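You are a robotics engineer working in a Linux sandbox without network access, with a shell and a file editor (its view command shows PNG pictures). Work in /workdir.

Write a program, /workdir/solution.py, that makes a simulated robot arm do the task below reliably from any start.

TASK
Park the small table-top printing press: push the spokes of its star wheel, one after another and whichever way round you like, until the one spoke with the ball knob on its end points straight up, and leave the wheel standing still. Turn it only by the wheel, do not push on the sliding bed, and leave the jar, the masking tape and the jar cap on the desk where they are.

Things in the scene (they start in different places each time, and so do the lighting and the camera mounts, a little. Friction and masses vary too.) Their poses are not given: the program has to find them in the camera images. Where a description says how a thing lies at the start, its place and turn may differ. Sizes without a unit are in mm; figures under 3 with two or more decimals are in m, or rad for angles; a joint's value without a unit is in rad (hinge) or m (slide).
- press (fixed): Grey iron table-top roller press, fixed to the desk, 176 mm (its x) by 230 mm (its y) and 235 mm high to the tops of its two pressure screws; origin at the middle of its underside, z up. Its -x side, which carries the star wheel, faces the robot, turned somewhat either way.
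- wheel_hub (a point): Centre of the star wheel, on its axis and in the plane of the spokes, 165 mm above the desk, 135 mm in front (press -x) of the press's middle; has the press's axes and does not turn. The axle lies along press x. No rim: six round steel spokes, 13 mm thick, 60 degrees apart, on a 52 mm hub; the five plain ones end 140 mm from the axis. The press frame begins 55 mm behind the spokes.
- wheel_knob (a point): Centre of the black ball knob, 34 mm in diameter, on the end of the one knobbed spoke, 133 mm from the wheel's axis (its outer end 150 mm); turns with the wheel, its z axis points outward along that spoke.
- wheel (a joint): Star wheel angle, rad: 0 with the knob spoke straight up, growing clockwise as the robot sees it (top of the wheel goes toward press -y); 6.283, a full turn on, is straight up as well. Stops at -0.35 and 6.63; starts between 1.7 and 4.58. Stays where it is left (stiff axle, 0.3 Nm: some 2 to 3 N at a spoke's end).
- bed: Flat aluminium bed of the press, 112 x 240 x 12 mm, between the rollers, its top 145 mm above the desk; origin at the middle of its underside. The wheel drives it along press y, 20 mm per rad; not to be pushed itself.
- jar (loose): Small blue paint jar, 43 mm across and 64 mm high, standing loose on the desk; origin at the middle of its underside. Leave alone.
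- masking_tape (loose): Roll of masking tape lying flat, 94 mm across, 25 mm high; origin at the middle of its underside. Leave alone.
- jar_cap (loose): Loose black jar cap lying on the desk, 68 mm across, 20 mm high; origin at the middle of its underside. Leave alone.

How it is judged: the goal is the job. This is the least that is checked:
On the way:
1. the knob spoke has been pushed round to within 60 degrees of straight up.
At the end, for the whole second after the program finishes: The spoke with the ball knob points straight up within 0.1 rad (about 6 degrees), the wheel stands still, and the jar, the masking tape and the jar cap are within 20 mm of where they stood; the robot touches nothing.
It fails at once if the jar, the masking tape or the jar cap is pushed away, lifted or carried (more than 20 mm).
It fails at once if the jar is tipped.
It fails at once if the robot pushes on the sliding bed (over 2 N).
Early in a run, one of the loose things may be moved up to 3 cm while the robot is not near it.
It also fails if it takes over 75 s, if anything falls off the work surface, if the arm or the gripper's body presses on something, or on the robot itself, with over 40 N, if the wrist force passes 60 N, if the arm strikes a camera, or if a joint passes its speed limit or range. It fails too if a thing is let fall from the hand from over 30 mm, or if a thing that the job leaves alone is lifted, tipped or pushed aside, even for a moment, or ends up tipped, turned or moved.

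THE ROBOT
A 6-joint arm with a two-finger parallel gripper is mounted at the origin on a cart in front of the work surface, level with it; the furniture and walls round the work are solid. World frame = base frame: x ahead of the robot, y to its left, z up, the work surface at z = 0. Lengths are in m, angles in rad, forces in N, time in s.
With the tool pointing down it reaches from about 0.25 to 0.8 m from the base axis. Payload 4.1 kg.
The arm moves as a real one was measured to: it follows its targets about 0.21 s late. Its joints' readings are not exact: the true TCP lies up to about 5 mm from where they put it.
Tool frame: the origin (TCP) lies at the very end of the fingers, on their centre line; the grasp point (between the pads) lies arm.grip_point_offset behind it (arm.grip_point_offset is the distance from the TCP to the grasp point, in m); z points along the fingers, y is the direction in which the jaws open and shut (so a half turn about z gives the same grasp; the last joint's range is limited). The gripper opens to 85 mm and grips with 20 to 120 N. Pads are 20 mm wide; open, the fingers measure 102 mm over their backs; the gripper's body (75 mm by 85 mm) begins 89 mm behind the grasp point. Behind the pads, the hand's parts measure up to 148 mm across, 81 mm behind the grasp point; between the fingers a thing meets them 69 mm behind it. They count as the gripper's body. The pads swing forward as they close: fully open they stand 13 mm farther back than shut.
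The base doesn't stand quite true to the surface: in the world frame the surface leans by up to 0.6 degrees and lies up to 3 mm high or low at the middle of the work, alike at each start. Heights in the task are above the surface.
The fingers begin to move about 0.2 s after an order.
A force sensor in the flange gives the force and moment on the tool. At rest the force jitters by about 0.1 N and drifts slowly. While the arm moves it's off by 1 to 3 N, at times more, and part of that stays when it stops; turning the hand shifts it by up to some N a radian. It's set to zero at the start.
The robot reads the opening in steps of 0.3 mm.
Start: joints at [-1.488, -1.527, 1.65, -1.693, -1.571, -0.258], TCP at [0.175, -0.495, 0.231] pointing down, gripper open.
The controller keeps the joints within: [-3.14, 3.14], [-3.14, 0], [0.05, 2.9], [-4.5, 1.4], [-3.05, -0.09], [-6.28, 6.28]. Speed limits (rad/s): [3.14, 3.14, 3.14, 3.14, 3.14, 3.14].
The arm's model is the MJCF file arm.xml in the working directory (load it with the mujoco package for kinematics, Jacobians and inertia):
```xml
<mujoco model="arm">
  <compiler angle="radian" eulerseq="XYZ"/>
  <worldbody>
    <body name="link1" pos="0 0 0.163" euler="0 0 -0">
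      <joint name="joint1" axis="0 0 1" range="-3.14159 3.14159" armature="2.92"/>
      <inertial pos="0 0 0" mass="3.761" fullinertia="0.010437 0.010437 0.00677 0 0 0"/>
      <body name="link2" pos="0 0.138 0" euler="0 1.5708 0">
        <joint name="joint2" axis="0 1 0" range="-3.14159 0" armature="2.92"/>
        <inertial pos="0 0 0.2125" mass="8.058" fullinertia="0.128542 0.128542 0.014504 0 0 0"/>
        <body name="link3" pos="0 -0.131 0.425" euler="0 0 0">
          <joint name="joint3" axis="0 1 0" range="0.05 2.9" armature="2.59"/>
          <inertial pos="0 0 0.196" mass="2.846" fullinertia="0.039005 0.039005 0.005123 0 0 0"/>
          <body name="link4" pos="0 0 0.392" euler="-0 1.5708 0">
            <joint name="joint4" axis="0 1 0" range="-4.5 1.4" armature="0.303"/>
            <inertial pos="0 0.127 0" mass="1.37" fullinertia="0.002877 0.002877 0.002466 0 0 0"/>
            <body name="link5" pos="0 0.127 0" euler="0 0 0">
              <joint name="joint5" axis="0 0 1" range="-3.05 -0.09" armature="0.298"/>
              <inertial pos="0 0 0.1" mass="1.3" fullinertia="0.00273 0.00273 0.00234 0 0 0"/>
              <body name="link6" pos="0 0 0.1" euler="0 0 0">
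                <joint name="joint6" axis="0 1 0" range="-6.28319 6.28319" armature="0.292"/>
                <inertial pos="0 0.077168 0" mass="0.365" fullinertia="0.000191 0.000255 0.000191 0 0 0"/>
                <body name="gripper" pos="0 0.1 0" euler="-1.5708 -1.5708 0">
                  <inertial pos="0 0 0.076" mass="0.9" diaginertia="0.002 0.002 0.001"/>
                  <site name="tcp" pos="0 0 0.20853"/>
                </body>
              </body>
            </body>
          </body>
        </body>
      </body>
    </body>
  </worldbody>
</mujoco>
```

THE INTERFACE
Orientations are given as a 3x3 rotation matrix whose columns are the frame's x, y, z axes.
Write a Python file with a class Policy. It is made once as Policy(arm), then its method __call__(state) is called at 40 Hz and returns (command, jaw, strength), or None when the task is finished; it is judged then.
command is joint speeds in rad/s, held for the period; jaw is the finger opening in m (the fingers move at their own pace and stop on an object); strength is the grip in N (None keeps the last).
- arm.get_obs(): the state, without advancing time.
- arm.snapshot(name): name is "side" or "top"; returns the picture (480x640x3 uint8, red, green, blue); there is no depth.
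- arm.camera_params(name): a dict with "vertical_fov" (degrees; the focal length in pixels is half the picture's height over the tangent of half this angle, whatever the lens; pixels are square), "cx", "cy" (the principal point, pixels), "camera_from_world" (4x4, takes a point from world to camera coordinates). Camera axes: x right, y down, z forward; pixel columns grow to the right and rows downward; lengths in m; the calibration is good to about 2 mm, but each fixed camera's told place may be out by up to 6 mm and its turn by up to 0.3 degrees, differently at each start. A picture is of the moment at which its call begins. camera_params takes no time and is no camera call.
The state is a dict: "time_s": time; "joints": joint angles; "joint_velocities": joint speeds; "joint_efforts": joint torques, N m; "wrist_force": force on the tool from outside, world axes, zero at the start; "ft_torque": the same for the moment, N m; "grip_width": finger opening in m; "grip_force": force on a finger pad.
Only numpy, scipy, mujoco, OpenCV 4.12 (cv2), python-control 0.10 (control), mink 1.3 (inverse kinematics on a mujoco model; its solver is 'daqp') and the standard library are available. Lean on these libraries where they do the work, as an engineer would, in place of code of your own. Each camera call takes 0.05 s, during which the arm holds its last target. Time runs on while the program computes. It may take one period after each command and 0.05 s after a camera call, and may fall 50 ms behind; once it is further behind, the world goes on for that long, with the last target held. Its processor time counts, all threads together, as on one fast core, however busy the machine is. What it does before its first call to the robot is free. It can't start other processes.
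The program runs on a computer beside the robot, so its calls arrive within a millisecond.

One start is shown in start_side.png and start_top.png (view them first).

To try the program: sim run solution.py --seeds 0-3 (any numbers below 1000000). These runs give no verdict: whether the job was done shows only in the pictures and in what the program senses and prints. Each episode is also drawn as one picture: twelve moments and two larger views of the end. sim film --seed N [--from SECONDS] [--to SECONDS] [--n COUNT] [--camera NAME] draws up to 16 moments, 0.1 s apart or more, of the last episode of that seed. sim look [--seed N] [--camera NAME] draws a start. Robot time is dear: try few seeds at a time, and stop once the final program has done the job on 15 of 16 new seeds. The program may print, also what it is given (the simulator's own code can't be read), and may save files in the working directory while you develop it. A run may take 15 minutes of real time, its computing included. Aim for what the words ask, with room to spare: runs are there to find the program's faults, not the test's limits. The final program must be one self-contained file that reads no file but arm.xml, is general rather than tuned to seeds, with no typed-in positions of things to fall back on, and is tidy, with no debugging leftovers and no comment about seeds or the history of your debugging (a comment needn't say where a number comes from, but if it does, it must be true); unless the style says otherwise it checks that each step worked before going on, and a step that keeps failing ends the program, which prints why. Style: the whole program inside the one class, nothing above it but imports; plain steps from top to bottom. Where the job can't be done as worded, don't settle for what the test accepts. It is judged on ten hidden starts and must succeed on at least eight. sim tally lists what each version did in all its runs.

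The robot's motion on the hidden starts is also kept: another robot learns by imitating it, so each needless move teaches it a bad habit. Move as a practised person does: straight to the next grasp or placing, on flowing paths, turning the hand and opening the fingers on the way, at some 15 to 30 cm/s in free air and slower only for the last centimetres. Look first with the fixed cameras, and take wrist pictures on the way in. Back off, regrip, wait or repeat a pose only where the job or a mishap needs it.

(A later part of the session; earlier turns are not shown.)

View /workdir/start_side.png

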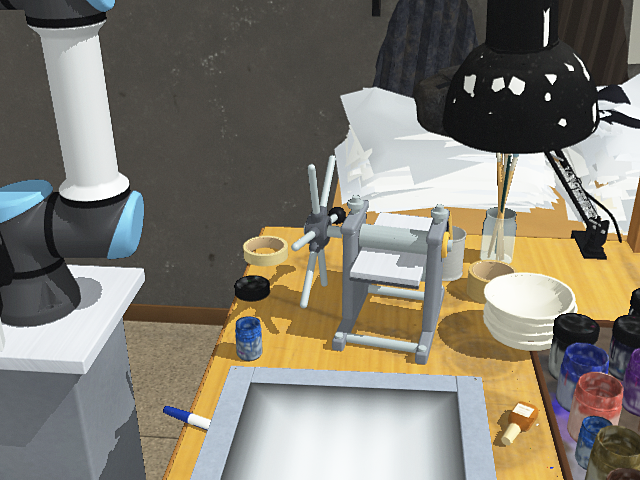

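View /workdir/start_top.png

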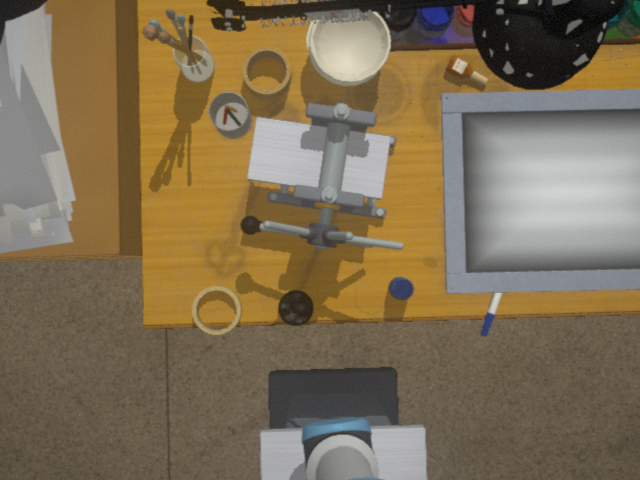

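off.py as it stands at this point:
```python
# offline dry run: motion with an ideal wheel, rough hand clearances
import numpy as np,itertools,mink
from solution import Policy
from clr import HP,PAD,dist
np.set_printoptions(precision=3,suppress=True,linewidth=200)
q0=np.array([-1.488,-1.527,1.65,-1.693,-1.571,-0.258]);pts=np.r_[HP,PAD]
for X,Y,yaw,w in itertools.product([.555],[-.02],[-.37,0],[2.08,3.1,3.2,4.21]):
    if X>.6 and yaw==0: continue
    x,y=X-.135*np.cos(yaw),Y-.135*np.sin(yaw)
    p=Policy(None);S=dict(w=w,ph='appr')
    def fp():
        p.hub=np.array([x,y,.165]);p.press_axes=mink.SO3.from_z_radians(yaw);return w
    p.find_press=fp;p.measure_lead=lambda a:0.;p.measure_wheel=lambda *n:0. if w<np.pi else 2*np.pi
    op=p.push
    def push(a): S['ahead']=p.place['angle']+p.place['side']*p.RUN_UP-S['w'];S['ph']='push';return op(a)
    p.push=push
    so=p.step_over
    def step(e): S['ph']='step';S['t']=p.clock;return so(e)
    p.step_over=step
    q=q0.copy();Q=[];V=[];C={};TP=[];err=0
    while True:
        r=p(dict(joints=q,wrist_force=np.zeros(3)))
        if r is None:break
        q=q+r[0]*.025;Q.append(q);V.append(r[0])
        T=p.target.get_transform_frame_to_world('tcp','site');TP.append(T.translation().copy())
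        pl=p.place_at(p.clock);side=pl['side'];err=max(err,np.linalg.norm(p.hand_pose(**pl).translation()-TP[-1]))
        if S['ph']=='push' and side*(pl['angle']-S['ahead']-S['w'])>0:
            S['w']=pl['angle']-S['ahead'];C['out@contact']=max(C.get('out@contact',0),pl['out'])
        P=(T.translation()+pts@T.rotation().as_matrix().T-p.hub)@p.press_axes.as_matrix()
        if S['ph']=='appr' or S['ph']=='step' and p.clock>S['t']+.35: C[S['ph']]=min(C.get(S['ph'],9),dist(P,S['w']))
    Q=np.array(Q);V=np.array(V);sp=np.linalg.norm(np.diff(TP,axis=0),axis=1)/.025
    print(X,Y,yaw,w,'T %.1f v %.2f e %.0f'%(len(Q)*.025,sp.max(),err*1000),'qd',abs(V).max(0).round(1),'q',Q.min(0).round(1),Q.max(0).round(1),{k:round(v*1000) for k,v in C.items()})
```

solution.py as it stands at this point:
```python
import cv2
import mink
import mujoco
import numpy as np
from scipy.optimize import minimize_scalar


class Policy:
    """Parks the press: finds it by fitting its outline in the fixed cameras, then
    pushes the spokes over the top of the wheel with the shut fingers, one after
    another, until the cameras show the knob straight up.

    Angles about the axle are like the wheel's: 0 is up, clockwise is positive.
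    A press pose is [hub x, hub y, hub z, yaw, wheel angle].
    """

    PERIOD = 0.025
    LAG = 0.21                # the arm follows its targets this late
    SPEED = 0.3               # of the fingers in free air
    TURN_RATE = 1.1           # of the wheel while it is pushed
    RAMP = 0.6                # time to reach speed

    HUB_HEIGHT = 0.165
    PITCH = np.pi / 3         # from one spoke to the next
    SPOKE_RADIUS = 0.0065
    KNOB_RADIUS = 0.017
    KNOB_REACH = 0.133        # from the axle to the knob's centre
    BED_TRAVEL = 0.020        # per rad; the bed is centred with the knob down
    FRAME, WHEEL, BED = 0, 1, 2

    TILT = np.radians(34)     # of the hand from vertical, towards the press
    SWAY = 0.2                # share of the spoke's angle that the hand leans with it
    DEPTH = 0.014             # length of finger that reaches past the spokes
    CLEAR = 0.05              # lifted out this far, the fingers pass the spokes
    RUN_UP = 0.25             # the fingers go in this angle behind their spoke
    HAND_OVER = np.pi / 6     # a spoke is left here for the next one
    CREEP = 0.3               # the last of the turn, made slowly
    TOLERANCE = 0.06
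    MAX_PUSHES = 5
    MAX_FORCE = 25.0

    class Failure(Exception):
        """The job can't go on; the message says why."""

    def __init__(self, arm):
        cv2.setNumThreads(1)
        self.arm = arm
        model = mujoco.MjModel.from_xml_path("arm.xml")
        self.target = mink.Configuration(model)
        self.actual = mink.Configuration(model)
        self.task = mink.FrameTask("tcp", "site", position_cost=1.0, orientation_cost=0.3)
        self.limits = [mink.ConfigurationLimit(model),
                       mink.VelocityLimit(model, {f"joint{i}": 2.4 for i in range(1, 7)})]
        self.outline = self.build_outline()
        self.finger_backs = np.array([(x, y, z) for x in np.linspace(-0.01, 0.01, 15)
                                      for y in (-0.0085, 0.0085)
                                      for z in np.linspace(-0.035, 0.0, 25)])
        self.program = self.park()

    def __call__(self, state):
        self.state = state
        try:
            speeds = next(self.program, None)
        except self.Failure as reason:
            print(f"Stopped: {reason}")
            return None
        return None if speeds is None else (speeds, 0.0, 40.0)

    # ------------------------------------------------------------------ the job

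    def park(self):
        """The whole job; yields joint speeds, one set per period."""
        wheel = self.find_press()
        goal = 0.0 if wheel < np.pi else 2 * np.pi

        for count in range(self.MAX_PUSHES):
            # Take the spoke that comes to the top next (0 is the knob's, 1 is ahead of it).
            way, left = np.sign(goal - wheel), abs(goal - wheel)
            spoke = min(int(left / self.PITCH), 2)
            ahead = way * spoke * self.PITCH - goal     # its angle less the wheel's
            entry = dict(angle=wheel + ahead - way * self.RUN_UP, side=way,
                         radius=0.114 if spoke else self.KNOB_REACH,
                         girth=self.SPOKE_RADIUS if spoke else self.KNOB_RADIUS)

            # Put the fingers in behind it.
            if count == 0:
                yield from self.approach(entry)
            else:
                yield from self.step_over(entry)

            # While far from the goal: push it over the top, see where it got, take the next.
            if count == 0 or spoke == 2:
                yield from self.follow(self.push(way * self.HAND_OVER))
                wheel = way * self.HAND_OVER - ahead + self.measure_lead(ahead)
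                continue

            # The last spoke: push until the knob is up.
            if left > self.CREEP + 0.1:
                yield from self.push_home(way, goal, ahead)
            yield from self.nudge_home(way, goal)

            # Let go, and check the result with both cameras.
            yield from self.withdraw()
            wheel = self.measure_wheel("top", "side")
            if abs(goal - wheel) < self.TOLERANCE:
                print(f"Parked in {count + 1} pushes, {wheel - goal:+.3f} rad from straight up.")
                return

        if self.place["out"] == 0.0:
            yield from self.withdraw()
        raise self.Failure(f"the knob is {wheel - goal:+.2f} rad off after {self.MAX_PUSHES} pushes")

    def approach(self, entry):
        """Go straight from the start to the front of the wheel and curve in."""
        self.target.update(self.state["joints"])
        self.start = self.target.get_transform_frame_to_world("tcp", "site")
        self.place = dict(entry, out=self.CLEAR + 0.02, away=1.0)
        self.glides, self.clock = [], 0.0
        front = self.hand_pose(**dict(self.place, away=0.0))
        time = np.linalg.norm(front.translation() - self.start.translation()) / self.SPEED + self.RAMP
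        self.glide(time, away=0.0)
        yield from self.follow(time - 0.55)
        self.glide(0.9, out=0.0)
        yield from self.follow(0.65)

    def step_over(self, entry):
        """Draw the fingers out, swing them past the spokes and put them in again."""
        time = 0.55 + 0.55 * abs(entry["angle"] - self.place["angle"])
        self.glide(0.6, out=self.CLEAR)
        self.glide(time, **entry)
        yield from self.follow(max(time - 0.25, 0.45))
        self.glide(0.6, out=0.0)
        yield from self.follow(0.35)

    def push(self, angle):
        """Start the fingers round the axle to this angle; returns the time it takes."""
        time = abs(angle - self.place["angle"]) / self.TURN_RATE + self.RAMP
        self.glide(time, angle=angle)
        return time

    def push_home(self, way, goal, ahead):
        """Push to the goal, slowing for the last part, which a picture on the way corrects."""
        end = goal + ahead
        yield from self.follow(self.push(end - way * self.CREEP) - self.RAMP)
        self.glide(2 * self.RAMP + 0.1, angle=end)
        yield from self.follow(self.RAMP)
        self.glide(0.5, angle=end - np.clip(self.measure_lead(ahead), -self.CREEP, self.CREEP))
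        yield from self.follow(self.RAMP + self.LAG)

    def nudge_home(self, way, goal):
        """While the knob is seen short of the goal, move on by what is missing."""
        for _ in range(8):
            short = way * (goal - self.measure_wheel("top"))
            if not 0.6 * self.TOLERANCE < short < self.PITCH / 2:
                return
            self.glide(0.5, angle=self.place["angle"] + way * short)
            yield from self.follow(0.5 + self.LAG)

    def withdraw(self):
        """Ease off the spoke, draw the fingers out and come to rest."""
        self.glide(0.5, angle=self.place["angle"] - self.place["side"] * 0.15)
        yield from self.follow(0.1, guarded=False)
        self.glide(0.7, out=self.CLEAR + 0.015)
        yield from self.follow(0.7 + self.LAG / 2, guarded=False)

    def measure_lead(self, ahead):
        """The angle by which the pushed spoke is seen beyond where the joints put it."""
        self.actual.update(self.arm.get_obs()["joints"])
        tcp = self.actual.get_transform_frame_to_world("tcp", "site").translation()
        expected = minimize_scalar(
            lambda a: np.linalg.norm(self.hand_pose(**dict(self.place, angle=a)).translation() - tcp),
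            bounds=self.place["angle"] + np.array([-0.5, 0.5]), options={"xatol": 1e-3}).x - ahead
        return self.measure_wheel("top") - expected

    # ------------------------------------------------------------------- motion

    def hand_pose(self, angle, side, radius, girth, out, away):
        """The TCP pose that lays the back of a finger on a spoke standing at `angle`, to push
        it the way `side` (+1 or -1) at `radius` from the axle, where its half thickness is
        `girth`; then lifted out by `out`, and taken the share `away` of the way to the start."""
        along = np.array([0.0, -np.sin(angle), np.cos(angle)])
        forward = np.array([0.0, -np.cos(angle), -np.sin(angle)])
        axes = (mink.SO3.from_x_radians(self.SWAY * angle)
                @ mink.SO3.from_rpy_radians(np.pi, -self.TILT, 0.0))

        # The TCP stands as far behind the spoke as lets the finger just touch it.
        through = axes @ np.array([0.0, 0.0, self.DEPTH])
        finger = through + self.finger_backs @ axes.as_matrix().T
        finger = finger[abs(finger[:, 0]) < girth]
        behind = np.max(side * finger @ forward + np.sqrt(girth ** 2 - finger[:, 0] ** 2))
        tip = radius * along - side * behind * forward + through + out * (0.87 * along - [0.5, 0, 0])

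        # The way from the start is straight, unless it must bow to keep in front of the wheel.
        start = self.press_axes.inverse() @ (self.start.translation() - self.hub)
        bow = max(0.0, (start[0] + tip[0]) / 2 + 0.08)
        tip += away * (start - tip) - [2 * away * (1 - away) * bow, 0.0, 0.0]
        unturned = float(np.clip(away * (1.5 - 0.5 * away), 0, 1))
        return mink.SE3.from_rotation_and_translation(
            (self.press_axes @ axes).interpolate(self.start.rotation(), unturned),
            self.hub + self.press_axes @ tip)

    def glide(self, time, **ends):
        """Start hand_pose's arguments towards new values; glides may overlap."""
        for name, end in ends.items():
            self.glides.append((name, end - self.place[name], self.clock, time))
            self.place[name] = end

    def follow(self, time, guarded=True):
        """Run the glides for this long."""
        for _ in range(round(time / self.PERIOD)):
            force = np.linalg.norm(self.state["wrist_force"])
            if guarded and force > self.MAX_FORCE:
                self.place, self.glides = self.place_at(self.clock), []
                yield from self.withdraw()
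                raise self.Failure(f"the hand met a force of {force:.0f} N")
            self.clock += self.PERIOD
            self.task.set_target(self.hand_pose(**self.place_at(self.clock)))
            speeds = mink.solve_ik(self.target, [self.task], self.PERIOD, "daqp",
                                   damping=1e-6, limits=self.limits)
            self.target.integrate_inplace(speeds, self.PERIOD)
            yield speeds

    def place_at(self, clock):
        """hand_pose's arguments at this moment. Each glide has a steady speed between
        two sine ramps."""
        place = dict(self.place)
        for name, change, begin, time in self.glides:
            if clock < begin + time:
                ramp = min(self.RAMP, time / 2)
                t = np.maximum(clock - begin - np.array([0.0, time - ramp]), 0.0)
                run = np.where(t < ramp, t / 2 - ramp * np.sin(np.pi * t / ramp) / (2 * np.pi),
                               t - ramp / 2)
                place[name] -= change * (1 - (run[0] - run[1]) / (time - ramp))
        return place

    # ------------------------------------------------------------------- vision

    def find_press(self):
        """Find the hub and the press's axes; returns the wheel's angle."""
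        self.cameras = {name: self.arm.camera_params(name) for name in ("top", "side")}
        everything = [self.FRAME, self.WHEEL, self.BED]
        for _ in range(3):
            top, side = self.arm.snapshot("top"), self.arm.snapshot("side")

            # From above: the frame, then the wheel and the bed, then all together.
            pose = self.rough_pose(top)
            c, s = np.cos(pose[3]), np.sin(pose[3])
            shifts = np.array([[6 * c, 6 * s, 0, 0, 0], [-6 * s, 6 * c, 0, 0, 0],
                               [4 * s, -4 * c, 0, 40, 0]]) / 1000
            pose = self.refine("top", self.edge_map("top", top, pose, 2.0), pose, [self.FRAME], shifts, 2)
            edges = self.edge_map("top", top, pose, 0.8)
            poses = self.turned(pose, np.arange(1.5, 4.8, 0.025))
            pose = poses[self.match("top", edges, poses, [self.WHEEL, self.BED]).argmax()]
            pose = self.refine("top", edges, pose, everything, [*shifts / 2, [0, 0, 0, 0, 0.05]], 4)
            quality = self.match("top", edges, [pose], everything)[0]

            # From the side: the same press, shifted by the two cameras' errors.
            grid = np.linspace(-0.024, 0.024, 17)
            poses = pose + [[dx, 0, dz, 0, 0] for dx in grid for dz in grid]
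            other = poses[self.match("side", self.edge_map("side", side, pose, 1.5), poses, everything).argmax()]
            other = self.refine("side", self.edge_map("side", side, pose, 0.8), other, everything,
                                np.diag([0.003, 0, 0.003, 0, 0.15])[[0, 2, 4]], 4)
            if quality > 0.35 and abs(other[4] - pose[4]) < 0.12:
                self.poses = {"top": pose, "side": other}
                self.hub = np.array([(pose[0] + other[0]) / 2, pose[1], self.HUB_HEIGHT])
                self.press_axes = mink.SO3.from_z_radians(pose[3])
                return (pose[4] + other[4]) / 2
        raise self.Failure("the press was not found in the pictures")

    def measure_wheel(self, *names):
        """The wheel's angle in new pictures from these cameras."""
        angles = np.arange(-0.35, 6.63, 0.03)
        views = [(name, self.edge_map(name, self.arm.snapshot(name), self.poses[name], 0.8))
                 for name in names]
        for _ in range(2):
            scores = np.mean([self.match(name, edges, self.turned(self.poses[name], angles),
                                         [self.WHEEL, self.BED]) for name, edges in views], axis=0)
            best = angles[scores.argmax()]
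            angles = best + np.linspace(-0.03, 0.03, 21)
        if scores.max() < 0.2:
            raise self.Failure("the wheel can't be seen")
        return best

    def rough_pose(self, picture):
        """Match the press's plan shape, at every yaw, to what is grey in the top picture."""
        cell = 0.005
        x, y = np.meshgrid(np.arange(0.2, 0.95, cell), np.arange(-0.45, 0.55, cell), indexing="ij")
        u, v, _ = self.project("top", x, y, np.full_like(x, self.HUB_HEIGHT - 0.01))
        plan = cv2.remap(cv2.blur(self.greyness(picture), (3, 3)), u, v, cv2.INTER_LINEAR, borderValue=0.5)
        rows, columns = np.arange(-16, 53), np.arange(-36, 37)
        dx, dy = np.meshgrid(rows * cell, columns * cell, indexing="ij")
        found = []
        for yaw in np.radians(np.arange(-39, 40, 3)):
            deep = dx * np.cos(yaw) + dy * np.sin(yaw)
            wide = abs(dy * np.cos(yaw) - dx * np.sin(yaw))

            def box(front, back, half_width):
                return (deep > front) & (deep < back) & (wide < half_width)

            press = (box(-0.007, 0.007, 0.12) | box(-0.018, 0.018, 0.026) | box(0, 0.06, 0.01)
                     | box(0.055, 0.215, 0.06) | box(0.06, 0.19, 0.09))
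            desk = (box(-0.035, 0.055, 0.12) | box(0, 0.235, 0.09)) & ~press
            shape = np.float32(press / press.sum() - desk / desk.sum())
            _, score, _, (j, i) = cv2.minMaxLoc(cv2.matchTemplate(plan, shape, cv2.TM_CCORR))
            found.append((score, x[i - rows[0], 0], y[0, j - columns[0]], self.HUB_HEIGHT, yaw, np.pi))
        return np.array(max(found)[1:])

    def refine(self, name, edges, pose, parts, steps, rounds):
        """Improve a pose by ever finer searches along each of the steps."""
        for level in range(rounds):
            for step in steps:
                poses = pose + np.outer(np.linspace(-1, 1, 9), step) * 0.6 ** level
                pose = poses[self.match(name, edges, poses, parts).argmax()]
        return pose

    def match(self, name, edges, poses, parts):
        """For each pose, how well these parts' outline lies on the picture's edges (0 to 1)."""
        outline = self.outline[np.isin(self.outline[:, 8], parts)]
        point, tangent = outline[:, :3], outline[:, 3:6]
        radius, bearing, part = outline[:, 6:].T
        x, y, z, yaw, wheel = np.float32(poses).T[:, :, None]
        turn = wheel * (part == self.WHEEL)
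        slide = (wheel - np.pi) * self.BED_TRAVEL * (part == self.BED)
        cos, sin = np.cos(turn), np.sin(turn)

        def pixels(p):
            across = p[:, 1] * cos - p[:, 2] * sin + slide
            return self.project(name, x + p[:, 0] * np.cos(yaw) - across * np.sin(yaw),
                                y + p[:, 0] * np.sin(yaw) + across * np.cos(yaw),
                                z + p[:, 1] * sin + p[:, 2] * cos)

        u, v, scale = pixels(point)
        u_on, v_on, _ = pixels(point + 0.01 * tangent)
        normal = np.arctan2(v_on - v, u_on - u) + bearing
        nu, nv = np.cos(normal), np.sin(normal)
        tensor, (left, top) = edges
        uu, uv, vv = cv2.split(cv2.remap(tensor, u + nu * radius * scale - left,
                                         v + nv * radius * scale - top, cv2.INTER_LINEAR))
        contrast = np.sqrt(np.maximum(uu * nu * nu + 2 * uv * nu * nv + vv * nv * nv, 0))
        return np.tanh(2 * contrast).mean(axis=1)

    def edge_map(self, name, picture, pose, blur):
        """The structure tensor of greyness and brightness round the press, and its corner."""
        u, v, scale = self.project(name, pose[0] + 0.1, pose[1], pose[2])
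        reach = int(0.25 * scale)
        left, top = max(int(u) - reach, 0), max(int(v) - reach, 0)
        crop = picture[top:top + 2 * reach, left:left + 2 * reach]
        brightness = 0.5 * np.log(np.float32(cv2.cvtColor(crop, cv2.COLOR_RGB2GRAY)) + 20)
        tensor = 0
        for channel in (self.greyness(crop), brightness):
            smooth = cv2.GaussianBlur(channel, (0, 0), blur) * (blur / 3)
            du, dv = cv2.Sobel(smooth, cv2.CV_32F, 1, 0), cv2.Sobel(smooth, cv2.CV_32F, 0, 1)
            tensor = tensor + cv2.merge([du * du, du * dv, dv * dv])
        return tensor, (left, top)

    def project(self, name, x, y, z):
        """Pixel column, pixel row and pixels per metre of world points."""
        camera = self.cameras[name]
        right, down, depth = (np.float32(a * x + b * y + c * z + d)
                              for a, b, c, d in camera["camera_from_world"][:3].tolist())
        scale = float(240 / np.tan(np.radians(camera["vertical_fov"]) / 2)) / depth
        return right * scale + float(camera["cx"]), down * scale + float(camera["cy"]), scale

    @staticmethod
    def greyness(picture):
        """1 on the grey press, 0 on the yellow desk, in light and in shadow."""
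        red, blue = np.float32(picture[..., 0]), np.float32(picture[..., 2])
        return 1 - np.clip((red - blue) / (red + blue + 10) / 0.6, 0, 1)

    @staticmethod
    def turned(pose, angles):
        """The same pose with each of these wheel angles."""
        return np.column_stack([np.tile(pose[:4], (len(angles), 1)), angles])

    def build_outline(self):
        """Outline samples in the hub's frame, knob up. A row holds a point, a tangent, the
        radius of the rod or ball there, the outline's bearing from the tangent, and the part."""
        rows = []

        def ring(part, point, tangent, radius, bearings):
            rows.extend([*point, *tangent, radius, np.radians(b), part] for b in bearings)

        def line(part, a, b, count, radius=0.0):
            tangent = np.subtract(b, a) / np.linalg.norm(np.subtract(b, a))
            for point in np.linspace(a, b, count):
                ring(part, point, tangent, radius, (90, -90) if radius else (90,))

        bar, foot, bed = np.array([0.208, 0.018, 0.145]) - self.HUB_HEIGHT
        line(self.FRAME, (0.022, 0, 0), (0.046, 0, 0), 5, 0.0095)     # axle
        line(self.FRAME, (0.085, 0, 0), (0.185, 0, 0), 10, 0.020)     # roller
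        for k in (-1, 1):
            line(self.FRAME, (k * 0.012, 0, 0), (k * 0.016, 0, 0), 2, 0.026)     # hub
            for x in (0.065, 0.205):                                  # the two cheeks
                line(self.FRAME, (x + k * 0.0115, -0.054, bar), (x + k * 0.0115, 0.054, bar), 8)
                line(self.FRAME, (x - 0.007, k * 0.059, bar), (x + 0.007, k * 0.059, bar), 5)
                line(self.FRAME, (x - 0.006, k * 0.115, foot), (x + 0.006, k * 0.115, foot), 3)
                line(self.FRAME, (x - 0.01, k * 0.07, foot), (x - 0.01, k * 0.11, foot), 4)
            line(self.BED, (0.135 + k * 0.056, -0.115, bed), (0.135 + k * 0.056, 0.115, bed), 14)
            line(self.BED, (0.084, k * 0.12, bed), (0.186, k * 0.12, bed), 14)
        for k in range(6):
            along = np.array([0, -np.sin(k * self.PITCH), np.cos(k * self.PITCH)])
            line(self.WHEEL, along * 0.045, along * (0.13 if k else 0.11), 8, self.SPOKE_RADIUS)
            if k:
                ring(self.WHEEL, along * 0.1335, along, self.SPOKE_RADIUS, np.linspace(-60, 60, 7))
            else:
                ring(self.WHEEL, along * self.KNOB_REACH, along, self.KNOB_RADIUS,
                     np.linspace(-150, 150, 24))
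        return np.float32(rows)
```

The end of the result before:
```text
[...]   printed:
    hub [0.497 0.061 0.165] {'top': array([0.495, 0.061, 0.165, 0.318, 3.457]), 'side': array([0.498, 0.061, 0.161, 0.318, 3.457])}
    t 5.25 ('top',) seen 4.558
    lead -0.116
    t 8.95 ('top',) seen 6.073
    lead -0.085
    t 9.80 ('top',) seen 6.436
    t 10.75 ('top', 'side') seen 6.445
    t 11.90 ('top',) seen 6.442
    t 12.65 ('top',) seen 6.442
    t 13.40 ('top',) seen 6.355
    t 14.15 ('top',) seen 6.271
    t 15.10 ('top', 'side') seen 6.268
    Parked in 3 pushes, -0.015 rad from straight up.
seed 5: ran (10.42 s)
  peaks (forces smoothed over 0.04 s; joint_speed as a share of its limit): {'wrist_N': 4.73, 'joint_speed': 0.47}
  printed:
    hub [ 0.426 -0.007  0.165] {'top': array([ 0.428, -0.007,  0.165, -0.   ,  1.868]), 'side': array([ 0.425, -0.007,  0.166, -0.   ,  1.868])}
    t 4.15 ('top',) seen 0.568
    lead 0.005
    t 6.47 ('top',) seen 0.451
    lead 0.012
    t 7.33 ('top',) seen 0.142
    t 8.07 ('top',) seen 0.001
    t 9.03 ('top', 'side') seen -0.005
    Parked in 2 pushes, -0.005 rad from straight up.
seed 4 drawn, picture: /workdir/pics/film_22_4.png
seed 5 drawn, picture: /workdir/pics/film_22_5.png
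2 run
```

```bash
cd /workdir; python3 - <<'E'
s=open('solution.py').read()
s=s.replace("(speeds, 0.0, 40.0)","(speeds, 0.0, 20.0)    # fingers shut, lightly")
s=s.replace("        self.finger_backs = np","        # Points on the backs of the shut fingers, in the tool frame.\n        self.finger_backs = np")
s=s.replace("    TOLERANCE = 0.06\n","    TOLERANCE = 0.06          # of the knob from straight up, as the cameras see it\n")
open('solution.py','w').write(s)
E
sed -n '235,$p' solution.py; sim run solution.py --seeds 100-107
```

```text
        return place

    # ------------------------------------------------------------------- vision

    def find_press(self):
        """Find the hub and the press's axes; returns the wheel's angle."""
        self.cameras = {name: self.arm.camera_params(name) for name in ("top", "side")}
        everything = [self.FRAME, self.WHEEL, self.BED]
        for _ in range(3):
            top, side = self.arm.snapshot("top"), self.arm.snapshot("side")

            # From above: the frame, then the wheel and the bed, then all together.
            pose = self.rough_pose(top)
            c, s = np.cos(pose[3]), np.sin(pose[3])
            shifts = np.array([[6 * c, 6 * s, 0, 0, 0], [-6 * s, 6 * c, 0, 0, 0],
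                               [4 * s, -4 * c, 0, 40, 0]]) / 1000
            pose = self.refine("top", self.edge_map("top", top, pose, 2.0), pose, [self.FRAME], shifts, 2)
            edges = self.edge_map("top", top, pose, 0.8)
            poses = self.turned(pose, np.arange(1.5, 4.8, 0.025))
            pose = poses[self.match("top", edges, poses, [self.WHEEL, self.BED]).argmax()]
            pose = self.refine("top", edges, pose, everything, [*shifts / 2, [0, 0, 0, 0, 0.05]], 4)
            quality = self.match("top", edges, [pose], everything)[0]

            # From the side: the same press, shifted by the two cameras' errors.
            grid = np.linspace(-0.024, 0.024, 17)
            poses = pose + [[dx, 0, dz, 0, 0] for dx in grid for dz in grid]
            other = poses[self.match("side", self.edge_map("side", side, pose, 1.5), poses, everything).argmax()]
            other = self.refine("side", self.edge_map("side", side, pose, 0.8), other, everything,
                                np.diag([0.003, 0, 0.003, 0, 0.15])[[0, 2, 4]], 4)
            if quality > 0.35 and abs(other[4] - pose[4]) < 0.12:
                self.poses = {"top": pose, "side": other}
                self.hub = np.array([(pose[0] + other[0]) / 2, pose[1], self.HUB_HEIGHT])
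                self.press_axes = mink.SO3.from_z_radians(pose[3])
                return (pose[4] + other[4]) / 2
        raise self.Failure("the press was not found in the pictures")

    def measure_wheel(self, *names):
        """The wheel's angle in new pictures from these cameras."""
        angles = np.arange(-0.35, 6.63, 0.03)
        views = [(name, self.edge_map(name, self.arm.snapshot(name), self.poses[name], 0.8))
                 for name in names]
        for _ in range(2):
            scores = np.mean([self.match(name, edges, self.turned(self.poses[name], angles),
                                         [self.WHEEL, self.BED]) for name, edges in views], axis=0)
            best = angles[scores.argmax()]
            angles = best + np.linspace(-0.03, 0.03, 21)
        if scores.max() < 0.2:
            raise self.Failure("the wheel can't be seen")
        return best

    def rough_pose(self, picture):
        """Match the press's plan shape, at every yaw, to what is grey in the top picture."""
        cell = 0.005
        x, y = np.meshgrid(np.arange(0.2, 0.95, cell), np.arange(-0.45, 0.55, cell), indexing="ij")
        u, v, _ = self.project("top", x, y, np.full_like(x, self.HUB_HEIGHT - 0.01))
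        plan = cv2.remap(cv2.blur(self.greyness(picture), (3, 3)), u, v, cv2.INTER_LINEAR, borderValue=0.5)
        rows, columns = np.arange(-16, 53), np.arange(-36, 37)
        dx, dy = np.meshgrid(rows * cell, columns * cell, indexing="ij")
        found = []
        for yaw in np.radians(np.arange(-39, 40, 3)):
            deep = dx * np.cos(yaw) + dy * np.sin(yaw)
            wide = abs(dy * np.cos(yaw) - dx * np.sin(yaw))

            def box(front, back, half_width):
                return (deep > front) & (deep < back) & (wide < half_width)

            press = (box(-0.007, 0.007, 0.12) | box(-0.018, 0.018, 0.026) | box(0, 0.06, 0.01)
                     | box(0.055, 0.215, 0.06) | box(0.06, 0.19, 0.09))
            desk = (box(-0.035, 0.055, 0.12) | box(0, 0.235, 0.09)) & ~press
            shape = np.float32(press / press.sum() - desk / desk.sum())
            _, score, _, (j, i) = cv2.minMaxLoc(cv2.matchTemplate(plan, shape, cv2.TM_CCORR))
            found.append((score, x[i - rows[0], 0], y[0, j - columns[0]], self.HUB_HEIGHT, yaw, np.pi))
        return np.array(max(found)[1:])

    def refine(self, name, edges, pose, parts, steps, rounds):
        """Improve a pose by ever finer searches along each of the steps."""
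        for level in range(rounds):
            for step in steps:
                poses = pose + np.outer(np.linspace(-1, 1, 9), step) * 0.6 ** level
                pose = poses[self.match(name, edges, poses, parts).argmax()]
        return pose

    def match(self, name, edges, poses, parts):
        """For each pose, how well these parts' outline lies on the picture's edges (0 to 1)."""
        outline = self.outline[np.isin(self.outline[:, 8], parts)]
        point, tangent = outline[:, :3], outline[:, 3:6]
        radius, bearing, part = outline[:, 6:].T
        x, y, z, yaw, wheel = np.float32(poses).T[:, :, None]
        turn = wheel * (part == self.WHEEL)
        slide = (wheel - np.pi) * self.BED_TRAVEL * (part == self.BED)
        cos, sin = np.cos(turn), np.sin(turn)

        def pixels(p):
            across = p[:, 1] * cos - p[:, 2] * sin + slide
            return self.project(name, x + p[:, 0] * np.cos(yaw) - across * np.sin(yaw),
                                y + p[:, 0] * np.sin(yaw) + across * np.cos(yaw),
                                z + p[:, 1] * sin + p[:, 2] * cos)

        u, v, scale = pixels(point)
        u_on, v_on, _ = pixels(point + 0.01 * tangent)
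        normal = np.arctan2(v_on - v, u_on - u) + bearing
        nu, nv = np.cos(normal), np.sin(normal)
        tensor, (left, top) = edges
        uu, uv, vv = cv2.split(cv2.remap(tensor, u + nu * radius * scale - left,
                                         v + nv * radius * scale - top, cv2.INTER_LINEAR))
        contrast = np.sqrt(np.maximum(uu * nu * nu + 2 * uv * nu * nv + vv * nv * nv, 0))
        return np.tanh(2 * contrast).mean(axis=1)

    def edge_map(self, name, picture, pose, blur):
        """The structure tensor of greyness and brightness round the press, and its corner."""
        u, v, scale = self.project(name, pose[0] + 0.1, pose[1], pose[2])
        reach = int(0.25 * scale)
        left, top = max(int(u) - reach, 0), max(int(v) - reach, 0)
        crop = picture[top:top + 2 * reach, left:left + 2 * reach]
        brightness = 0.5 * np.log(np.float32(cv2.cvtColor(crop, cv2.COLOR_RGB2GRAY)) + 20)
        tensor = 0
        for channel in (self.greyness(crop), brightness):
            smooth = cv2.GaussianBlur(channel, (0, 0), blur) * (blur / 3)
            du, dv = cv2.Sobel(smooth, cv2.CV_32F, 1, 0), cv2.Sobel(smooth, cv2.CV_32F, 0, 1)
            tensor = tensor + cv2.merge([du * du, du * dv, dv * dv])
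        return tensor, (left, top)

    def project(self, name, x, y, z):
        """Pixel column, pixel row and pixels per metre of world points."""
        camera = self.cameras[name]
        right, down, depth = (np.float32(a * x + b * y + c * z + d)
                              for a, b, c, d in camera["camera_from_world"][:3].tolist())
        scale = float(240 / np.tan(np.radians(camera["vertical_fov"]) / 2)) / depth
        return right * scale + float(camera["cx"]), down * scale + float(camera["cy"]), scale

    @staticmethod
    def greyness(picture):
        """1 on the grey press, 0 on the yellow desk, in light and in shadow."""
        red, blue = np.float32(picture[..., 0]), np.float32(picture[..., 2])
        return 1 - np.clip((red - blue) / (red + blue + 10) / 0.6, 0, 1)

    @staticmethod
    def turned(pose, angles):
        """The same pose with each of these wheel angles."""
        return np.column_stack([np.tile(pose[:4], (len(angles), 1)), angles])

    def build_outline(self):
        """Outline samples in the hub's frame, knob up. A row holds a point, a tangent, the
        radius of the rod or ball there, the outline's bearing from the tangent, and the part."""
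        rows = []

        def ring(part, point, tangent, radius, bearings):
            rows.extend([*point, *tangent, radius, np.radians(b), part] for b in bearings)

        def line(part, a, b, count, radius=0.0):
            tangent = np.subtract(b, a) / np.linalg.norm(np.subtract(b, a))
            for point in np.linspace(a, b, count):
                ring(part, point, tangent, radius, (90, -90) if radius else (90,))

        bar, foot, bed = np.array([0.208, 0.018, 0.145]) - self.HUB_HEIGHT
        line(self.FRAME, (0.022, 0, 0), (0.046, 0, 0), 5, 0.0095)     # axle
        line(self.FRAME, (0.085, 0, 0), (0.185, 0, 0), 10, 0.020)     # roller
        for k in (-1, 1):
            line(self.FRAME, (k * 0.012, 0, 0), (k * 0.016, 0, 0), 2, 0.026)     # hub
            for x in (0.065, 0.205):                                  # the two cheeks
                line(self.FRAME, (x + k * 0.0115, -0.054, bar), (x + k * 0.0115, 0.054, bar), 8)
                line(self.FRAME, (x - 0.007, k * 0.059, bar), (x + 0.007, k * 0.059, bar), 5)
                line(self.FRAME, (x - 0.006, k * 0.115, foot), (x + 0.006, k * 0.115, foot), 3)
                line(self.FRAME, (x - 0.01, k * 0.07, foot), (x - 0.01, k * 0.11, foot), 4)
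            line(self.BED, (0.135 + k * 0.056, -0.115, bed), (0.135 + k * 0.056, 0.115, bed), 14)
            line(self.BED, (0.084, k * 0.12, bed), (0.186, k * 0.12, bed), 14)
        for k in range(6):
            along = np.array([0, -np.sin(k * self.PITCH), np.cos(k * self.PITCH)])
            line(self.WHEEL, along * 0.045, along * (0.13 if k else 0.11), 8, self.SPOKE_RADIUS)
            if k:
                ring(self.WHEEL, along * 0.1335, along, self.SPOKE_RADIUS, np.linspace(-60, 60, 7))
            else:
                ring(self.WHEEL, along * self.KNOB_REACH, along, self.KNOB_RADIUS,
                     np.linspace(-150, 150, 24))
        return np.float32(rows)
seed 100: ran (11.05 s)
  peaks (forces smoothed over 0.04 s; joint_speed as a share of its limit): {'wrist_N': 4.86, 'joint_speed': 0.35}
  printed:
    Parked in 2 pushes, +0.027 rad from straight up.
seed 101: ran (10.85 s)
  peaks (forces smoothed over 0.04 s; joint_speed as a share of its limit): {'wrist_N': 4.52, 'joint_speed': 0.3}
  printed:
    Parked in 2 pushes, +0.010 rad from straight up.
seed 102: ran (11.81 s, 0.06 s of it while the program computed)
  peaks (forces smoothed over 0.04 s; joint_speed as a share of its limit): {'wrist_N': 4.69, 'joint_speed': 0.47}
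  printed:
    Parked in 2 pushes, -0.009 rad from straight up.
seed 103: ran (11.1 s)
  peaks (forces smoothed over 0.04 s; joint_speed as a share of its limit): {'wrist_N': 6.33, 'joint_speed': 0.38}
  printed:
    Parked in 2 pushes, +0.033 rad from straight up.
seed 104: ran (10.9 s, 0.05 s of it while the program computed)
  peaks (forces smoothed over 0.04 s; joint_speed as a share of its limit): {'wrist_N': 4.51, 'joint_speed': 0.4}
  printed:
    Parked in 2 pushes, +0.019 rad from straight up.
seed 105: ran (11.67 s)
  peaks (forces smoothed over 0.04 s; joint_speed as a share of its limit): {'wrist_N': 4.76, 'joint_speed': 0.39}
  printed:
    Parked in 2 pushes, -0.017 rad from straight up.
seed 106: ran (10.7 s)
  peaks (forces smoothed over 0.04 s; joint_speed as a share of its limit): {'wrist_N': 4.61, 'joint_speed': 0.34}
  printed:
    Parked in 2 pushes, +0.009 rad from straight up.
seed 107: ran (11.12 s)
  peaks (forces smoothed over 0.04 s; joint_speed as a share of its limit): {'wrist_N': 4.56, 'joint_speed': 0.37}
  printed:
    Parked in 2 pushes, +0.013 rad from straight up.
seed 100 drawn, picture: /workdir/pics/film_30_100.png
seed 101 drawn, picture: /workdir/pics/film_30_101.png
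seed 102 drawn, picture: /workdir/pics/film_30_102.png
seed 103 drawn, picture: /workdir/pics/film_30_103.png
seed 104 drawn, picture: /workdir/pics/film_30_104.png
seed 105 drawn, picture: /workdir/pics/film_30_105.png
seed 106 drawn, picture: /workdir/pics/film_30_106.png
seed 107 drawn, picture: /workdir/pics/film_30_107.png
8 run
```

```bash
cd /workdir; sim run solution.py --seeds 108-115 | grep -v drawn; sim tally; python3 - <<'E'
import cv2,glob,numpy as np
ims=[]
for s in range(100,116):
    im=cv2.imread(glob.glob('pics/film_*_%d.png'%s)[0]);e=im[675:]
    t=np.hstack([e[120:360,190:440],e[100:340,760:1010]]);cv2.putText(t,str(s),(4,16),0,.6,(255,255,255),2);ims.append(t)
cv2.imwrite('z.png',np.vstack([np.hstack(ims[i:i+4]) for i in range(0,16,4)]))
E
```

View /workdir/z.png

```text
seed 108: ran (10.69 s, 0.07 s of it while the program computed)
  peaks (forces smoothed over 0.04 s; joint_speed as a share of its limit): {'wrist_N': 4.75, 'joint_speed': 0.27}
  printed:
    Parked in 2 pushes, +0.013 rad from straight up.
seed 109: ran (12.07 s)
  peaks (forces smoothed over 0.04 s; joint_speed as a share of its limit): {'wrist_N': 4.62, 'joint_speed': 0.31}
  printed:
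    Parked in 2 pushes, -0.018 rad from straight up.
seed 110: ran (10.92 s, 0.05 s of it while the program computed)
  peaks (forces smoothed over 0.04 s; joint_speed as a share of its limit): {'wrist_N': 4.58, 'joint_speed': 0.26}
  printed:
    Parked in 2 pushes, +0.019 rad from straight up.
seed 111: ran (11.12 s)
  peaks (forces smoothed over 0.04 s; joint_speed as a share of its limit): {'wrist_N': 4.71, 'joint_speed': 0.27}
  printed:
    Parked in 2 pushes, -0.018 rad from straight up.
seed 112: ran (10.39 s, 0.12 s of it while the program computed)
  peaks (forces smoothed over 0.04 s; joint_speed as a share of its limit): {'wrist_N': 5.16, 'joint_speed': 0.43}
  printed:
    Parked in 2 pushes, -0.029 rad from straight up.
seed 113: ran (11.0 s)
  peaks (forces smoothed over 0.04 s; joint_speed as a share of its limit): {'wrist_N': 5.54, 'joint_speed': 0.31}
  printed:
    Parked in 2 pushes, +0.016 rad from straight up.
seed 114: ran (11.82 s)
  peaks (forces smoothed over 0.04 s; joint_speed as a share of its limit): {'wrist_N': 4.73, 'joint_speed': 0.4}
  printed:
    Parked in 2 pushes, -0.012 rad from straight up.
seed 115: ran (9.82 s)
  peaks (forces smoothed over 0.04 s; joint_speed as a share of its limit): {'wrist_N': 4.65, 'joint_speed': 0.33}
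  printed:
    Parked in 2 pushes, -0.020 rad from straight up.
8 run
version 1, cap.py: 2 runs, on seeds 0-1; peak wrist force 0 N, highest fall 0 mm, largest shift of a thing to be left alone 0 mm
version 2, cap.py: 12 runs, on seeds 2-13; peak wrist force 0 N, highest fall 0 mm, largest shift of a thing to be left alone 0 mm
version 3, dev.py: 2 runs, on seeds 0-1; peak wrist force 4 N, highest fall 0 mm, largest shift of a thing to be left alone 0 mm
version 4, dev.py: 4 runs, on seeds 2-5; peak wrist force 5 N, highest fall 0 mm, largest shift of a thing to be left alone 0 mm
version 5, dev.py: 2 runs, on seeds 4-5; peak wrist force 5 N, highest fall 0 mm, largest shift of a thing to be left alone 0 mm
version 6, solution.py as it stands: 16 runs, on seeds 100-115; peak wrist force 6 N, highest fall 0 mm, largest shift of a thing to be left alone 0 mm
```

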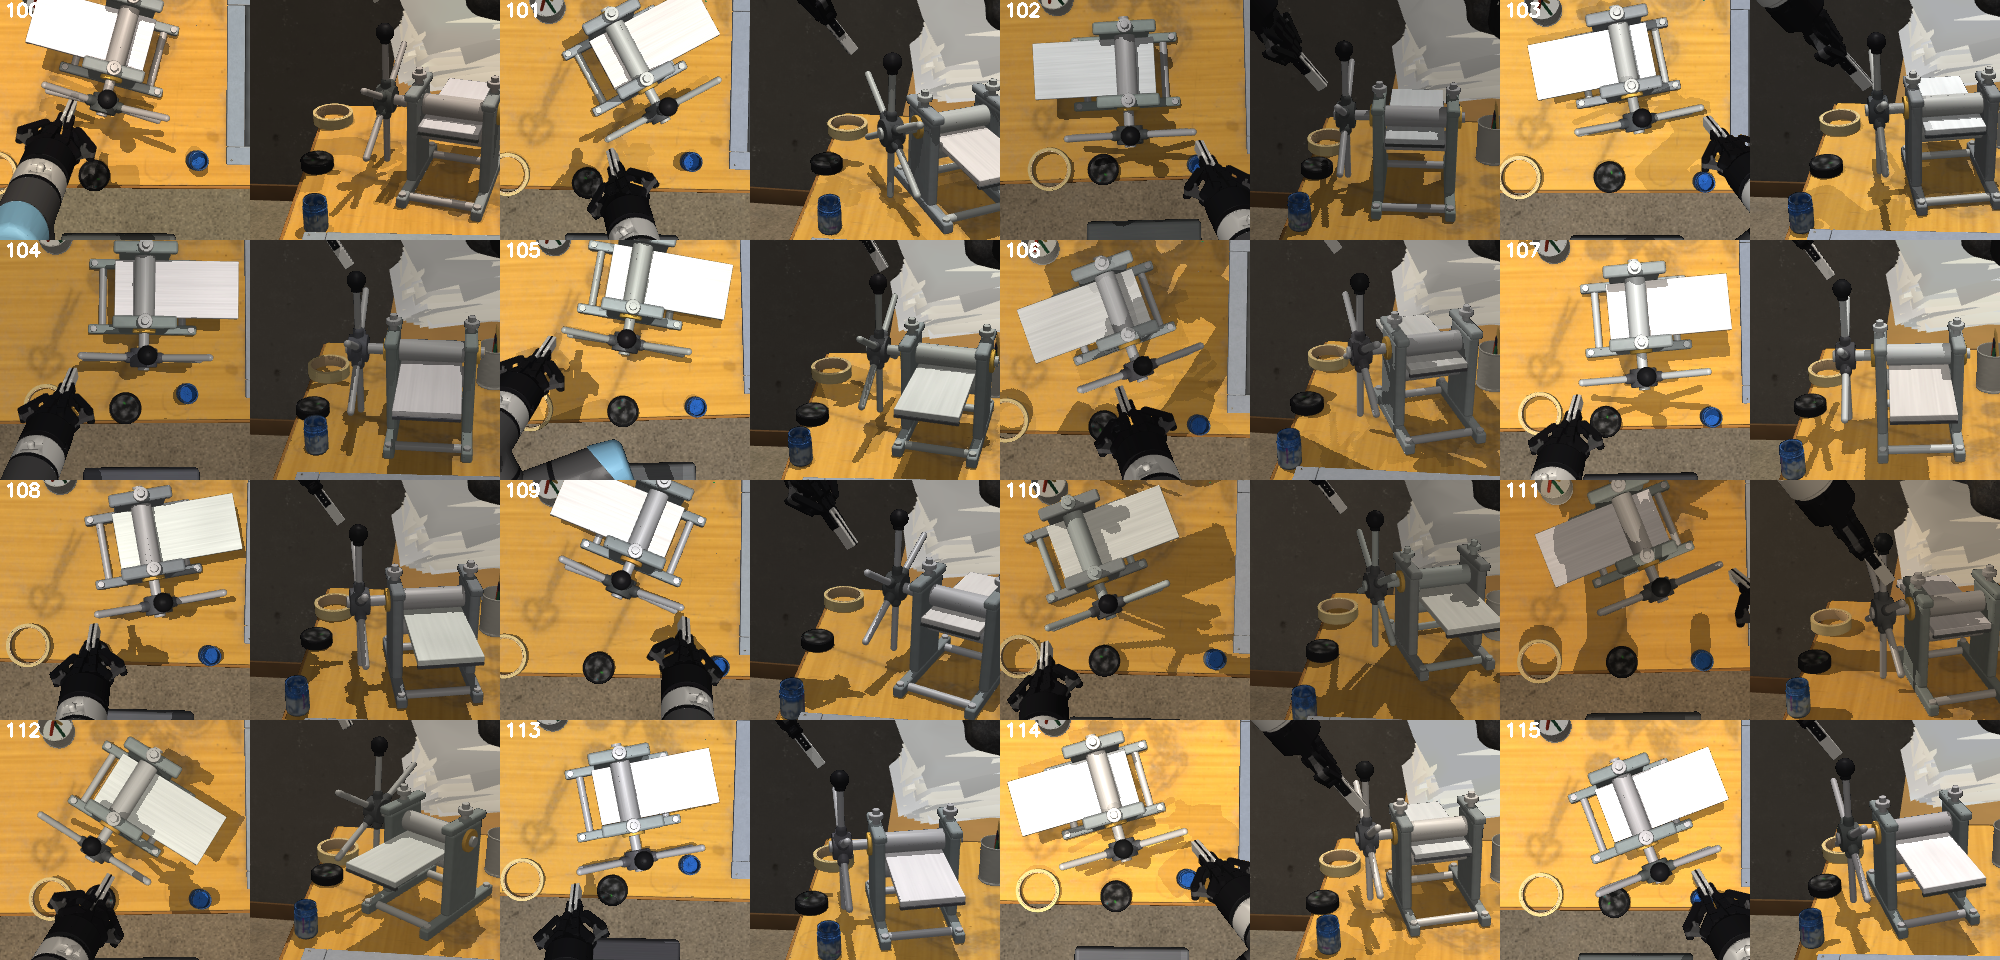

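```bash
cd /workdir; sed -i 's/\[.555\],\[-.02\],\[-.37,0\]/[.56,.69],[-.02,.17],[-.55,.55]/' off.py; OMP_NUM_THREADS=1 python3 off.py | grep -v Parked
```

```text
0.56 -0.02 -0.55 2.08 T 8.5 v 0.37 e 0 qd [2.1 1.2 0.8 2.1 1.5 1.5] q [-1.5 -2.7  1.7 -2.4 -2.  -0.7] [ 0.2 -1.5  2.6 -1.6 -1.   0.6] {'appr': 10, 'out@contact': 0, 'step': 14}
0.56 -0.02 -0.55 3.1 T 9.5 v 0.33 e 0 qd [1.8 1.  0.8 2.  1.3 1.5] q [-1.5 -2.7  1.7 -2.4 -2.1 -0.7] [ 0.4 -1.5  2.6 -1.6 -1.   0.8] {'appr': 10, 'out@contact': 0, 'step': 12}
0.56 -0.02 -0.55 3.2 T 10.6 v 0.33 e 0 qd [1.3 1.  0.7 0.9 0.8 1. ] q [-1.5 -2.5  1.7 -2.3 -2.2 -0.3] [ 0.4 -1.5  2.4 -1.7 -1.3  0.9] {'appr': 10, 'out@contact': 0, 'step': 12}
0.56 -0.02 -0.55 4.21 T 9.7 v 0.37 e 0 qd [1.3 1.1 0.7 0.6 0.8 1. ] q [-1.5 -2.2  1.7 -2.3 -2.2 -0.3] [ 0.4 -1.4  2.3 -1.7 -1.6  0.9] {'appr': 10, 'out@contact': 0, 'step': 14}
0.56 -0.02 0.55 2.08 T 8.5 v 0.37 e 0 qd [0.3 1.1 0.8 0.9 0.5 1.4] q [-1.5 -2.1  1.7 -1.8 -1.6 -1.6] [-0.9 -1.4  2.2 -1.5 -1.  -0.3] {'appr': 10, 'out@contact': 0, 'step': 14}
0.56 -0.02 0.55 3.1 T 9.4 v 0.33 e 0 qd [0.5 1.1 0.7 1.1 0.5 1.4] q [-1.5 -2.5  1.7 -2.  -1.6 -1.6] [-0.8 -1.4  2.4 -1.5 -1.  -0.3] {'appr': 10, 'out@contact': 0, 'step': 12}
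0.56 -0.02 0.55 3.2 T 9.8 v 0.33 e 0 qd [1.1 1.1 0.8 1.6 0.5 1.1] q [-1.5 -2.8  1.7 -2.1 -1.6 -1.6] [-0.8 -1.5  2.6 -1.4 -1.  -0.3] {'appr': 10, 'out@contact': 0, 'step': 12}
0.56 -0.02 0.55 4.21 T 8.9 v 0.37 e 0 qd [1.1 1.2 0.9 1.6 0.5 1.1] q [-1.5 -2.8  1.7 -2.2 -1.6 -1.6] [-0.8 -1.5  2.6 -1.4 -1.  -0.3] {'appr': 10, 'out@contact': 0, 'step': 14}
0.56 0.17 -0.55 2.08 T 9.1 v 0.37 e 57 qd [2.4 2.4 1.2 2.4 2.1 2.3] q [-2.  -3.1  1.7 -2.7 -2.1 -1. ] [ 0.6 -1.5  2.7 -0.9 -1.1  1.1] {'appr': 43, 'out@contact': 0, 'step': 14}
0.56 0.17 -0.55 3.1 T 10.1 v 0.37 e 60 qd [2.4 2.4 1.1 2.4 2.2 2.3] q [-1.9 -3.1  1.5 -2.7 -2.2 -1. ] [ 0.7 -1.3  2.7 -0.9 -1.1  1.2] {'appr': 50, 'out@contact': 0, 'step': 12}
0.56 0.17 -0.55 3.2 T 11.2 v 0.33 e 0 qd [1.6 1.  0.9 0.8 0.4 1.4] q [-1.5 -2.3  1.5 -2.4 -2.2 -0.3] [ 0.7 -1.2  2.3 -1.7 -1.6  1.3] {'appr': 10, 'out@contact': 0, 'step': 12}
0.56 0.17 -0.55 4.21 T 10.2 v 0.37 e 0 qd [1.6 1.1 1.1 0.9 0.4 1.4] q [-1.5 -2.3  1.4 -2.3 -2.2 -0.3] [ 0.7 -1.2  2.3 -1.7 -1.6  1.3] {'appr': 10, 'out@contact': 0, 'step': 14}
0.56 0.17 0.55 2.08 T 8.9 v 0.37 e 0 qd [0.9 0.9 0.6 1.1 0.5 0.9] q [-1.5 -2.2  1.7 -2.2 -1.6 -1.2] [-0.3 -1.5  2.3 -1.7 -0.9 -0.3] {'appr': 10, 'out@contact': 0, 'step': 14}
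0.56 0.17 0.55 3.1 T 9.8 v 0.33 e 0 qd [0.9 0.8 0.5 1.  0.5 0.9] q [-1.5 -2.3  1.7 -2.4 -1.6 -1.2] [ 0.  -1.5  2.4 -1.7 -0.9 -0.3] {'appr': 10, 'out@contact': 0, 'step': 12}
0.56 0.17 0.55 3.2 T 10.4 v 0.33 e 0 qd [1.8 0.8 0.7 1.2 0.8 1.1] q [-1.5 -2.7  1.7 -2.7 -1.6 -1.2] [ 0.3 -1.5  2.5 -1.6 -0.9 -0.2] {'appr': 10, 'out@contact': 0, 'step': 12}
0.56 0.17 0.55 4.21 T 9.5 v 0.37 e 0 qd [1.9 0.8 0.7 1.2 1.  1.3] q [-1.5 -2.7  1.7 -2.7 -1.6 -1. ] [ 0.3 -1.5  2.6 -1.6 -1.  -0.2] {'appr': 10, 'out@contact': 0, 'step': 14}
0.69 -0.02 -0.55 2.08 T 8.7 v 0.37 e 0 qd [1.2 0.8 0.9 1.1 0.9 0.8] q [-1.5 -2.1  1.7 -2.8 -2.  -0.3] [ 0.1 -1.5  2.5 -1.7 -1.3  0.6] {'appr': 10, 'out@contact': 0, 'step': 14}
0.69 -0.02 -0.55 3.1 T 9.7 v 0.33 e 0 qd [1.  0.8 0.9 1.1 0.8 0.7] q [-1.5 -2.1  1.6 -2.8 -2.1 -0.3] [ 0.3 -1.4  2.5 -1.7 -1.3  0.7] {'appr': 10, 'out@contact': 0, 'step': 12}
0.69 -0.02 -0.55 3.2 T 10.8 v 0.33 e 0 qd [1.  0.8 0.7 0.6 0.7 0.7] q [-1.5 -2.   1.6 -2.6 -2.2 -0.3] [ 0.3 -1.2  2.2 -1.7 -1.5  0.8] {'appr': 10, 'out@contact': 0, 'step': 12}
0.69 -0.02 -0.55 4.21 T 9.9 v 0.37 e 0 qd [1.  0.9 0.8 0.7 0.7 0.7] q [-1.5 -1.9  1.6 -2.5 -2.2 -0.3] [ 0.4 -1.2  2.1 -1.7 -1.6  0.8] {'appr': 10, 'out@contact': 0, 'step': 14}
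0.69 -0.02 0.55 2.08 T 8.8 v 0.37 e 0 qd [0.4 1.  0.9 1.  0.4 1.1] q [-1.5 -1.8  1.5 -2.2 -1.6 -1.3] [-0.6 -1.2  2.  -1.7 -0.9 -0.3] {'appr': 10, 'out@contact': 0, 'step': 14}
0.69 -0.02 0.55 3.1 T 9.7 v 0.33 e 0 qd [0.4 0.9 0.8 0.9 0.4 1.1] q [-1.5 -2.   1.5 -2.4 -1.6 -1.3] [-0.5 -1.2  2.2 -1.7 -0.9 -0.3] {'appr': 10, 'out@contact': 0, 'step': 12}
0.69 -0.02 0.55 3.2 T 10.0 v 0.33 e 0 qd [0.7 0.8 1.  0.8 0.2 0.5] q [-1.5 -2.2  1.5 -2.7 -1.6 -1.3] [-0.5 -1.4  2.5 -1.6 -0.9 -0.3] {'appr': 10, 'out@contact': 0, 'step': 12}
0.69 -0.02 0.55 4.21 T 9.1 v 0.37 e 0 qd [0.7 0.9 1.  0.8 0.3 0.5] q [-1.5 -2.2  1.7 -2.7 -1.6 -1.2] [-0.5 -1.5  2.5 -1.7 -1.  -0.3] {'appr': 10, 'out@contact': 0, 'step': 14}
0.69 0.17 -0.55 2.08 T 9.3 v 0.37 e 0 qd [1.3 1.  1.3 1.2 0.5 0.9] q [-1.5 -2.3  1.5 -2.8 -2.1 -0.3] [ 0.5 -1.3  2.5 -1.7 -1.4  0.9] {'appr': 10, 'out@contact': 0, 'step': 14}
0.69 0.17 -0.55 3.1 T 10.2 v 0.33 e 0 qd [1.3 0.9 1.2 1.1 0.5 0.9] q [-1.5 -2.3  1.2 -2.8 -2.2 -0.3] [ 0.6 -1.1  2.4 -1.7 -1.4  1. ] {'appr': 10, 'out@contact': 0, 'step': 12}
0.69 0.17 -0.55 3.2 T 11.3 v 0.33 e 0 qd [1.1 0.9 1.1 0.8 0.3 0.9] q [-1.5 -2.1  1.2 -2.6 -2.2 -0.3] [ 0.6 -1.   2.2 -1.7 -1.6  1.1] {'appr': 10, 'out@contact': 0, 'step': 12}
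0.69 0.17 -0.55 4.21 T 10.4 v 0.37 e 0 qd [1.1 1.  1.2 0.9 0.4 0.9] q [-1.5 -2.1  1.2 -2.4 -2.2 -0.3] [ 0.6 -0.9  2.2 -1.7 -1.6  1.1] {'appr': 10, 'out@contact': 0, 'step': 14}
0.69 0.17 0.55 2.08 T 9.2 v 0.37 e 0 qd [0.7 0.7 0.6 0.9 0.5 0.8] q [-1.5 -1.8  1.7 -2.4 -1.6 -1. ] [-0.2 -1.4  2.  -1.7 -0.9 -0.3] {'appr': 10, 'out@contact': 0, 'step': 14}
0.69 0.17 0.55 3.1 T 10.1 v 0.33 e 0 qd [0.6 0.6 0.5 0.8 0.5 0.8] q [-1.5 -1.9  1.7 -2.6 -1.6 -1. ] [ 0.  -1.4  2.2 -1.7 -0.9 -0.3] {'appr': 10, 'out@contact': 0, 'step': 12}
0.69 0.17 0.55 3.2 T 10.6 v 0.33 e 0 qd [1.1 0.6 0.6 0.9 0.7 0.7] q [-1.5 -2.3  1.7 -2.8 -1.6 -1. ] [ 0.2 -1.5  2.4 -1.7 -1.  -0.2] {'appr': 10, 'out@contact': 0, 'step': 12}
0.69 0.17 0.55 4.21 T 9.6 v 0.37 e 0 qd [1.1 0.6 0.7 0.9 0.7 0.8] q [-1.5 -2.3  1.7 -2.9 -1.6 -0.8] [ 0.2 -1.5  2.4 -1.7 -1.  -0.2] {'appr': 10, 'out@contact': 0, 'step': 14}
```

```bash
cd /workdir; python3 - <<'E'
s=open('off.py').read()
a=s.index('for X,Y,yaw,w in');b=s.index('    x,y=X-')
s=s[:a]+'import sys\nrng=np.random.default_rng(int(sys.argv[1]))\nfor X,Y,yaw,w in rng.uniform([.56,-.02,-.55,1.7],[.69,.17,.55,4.58],(150,4)):\n'+s[b:]
s=s[:s.index('    print(X,Y')]+"    print('R',X,Y,yaw,w,err*1000,Q[:,1].min(),abs(V).max(),C['appr']*1000,C['step']*1000)\n"
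open('mc.py','w').write(s)
E
for i in 1 2 3 4; do OMP_NUM_THREADS=1 python3 mc.py $i | grep ^R | cut -c3- > /tmp/mc$i & done; wait; cat /tmp/mc? > /tmp/all; python3 -c "
import numpy as np;np.set_printoptions(precision=2,suppress=True)
a=np.loadtxt('/tmp/all');print(len(a),a[:,4:].min(0),a[:,4:].max(0));print(a[(a[:,4]>2)|(a[:,5]<-2.9)|(a[:,7]<5)])"
mkdir -p dev_files && mv cap.py mont.py z.py vis.py kin.py clr.py off.py mc.py prof.py ana.py dev.py wrap.txt fault.txt fits.pkl m_*.png z.png data dev_files/; rm -rf __pycache__; ls; sim tally | tail -1
```

```text
600 [ 0.06 -2.8   0.82  9.9  12.27] [ 0.32 -1.85  2.35 20.32 14.15]
[]
arm.xml
dev_files
pics
solution.py
start_side.png
start_top.png
version 6, solution.py as it stands: 16 runs, on seeds 100-115; peak wrist force 6 N, highest fall 0 mm, largest shift of a thing to be left alone 0 mm
```

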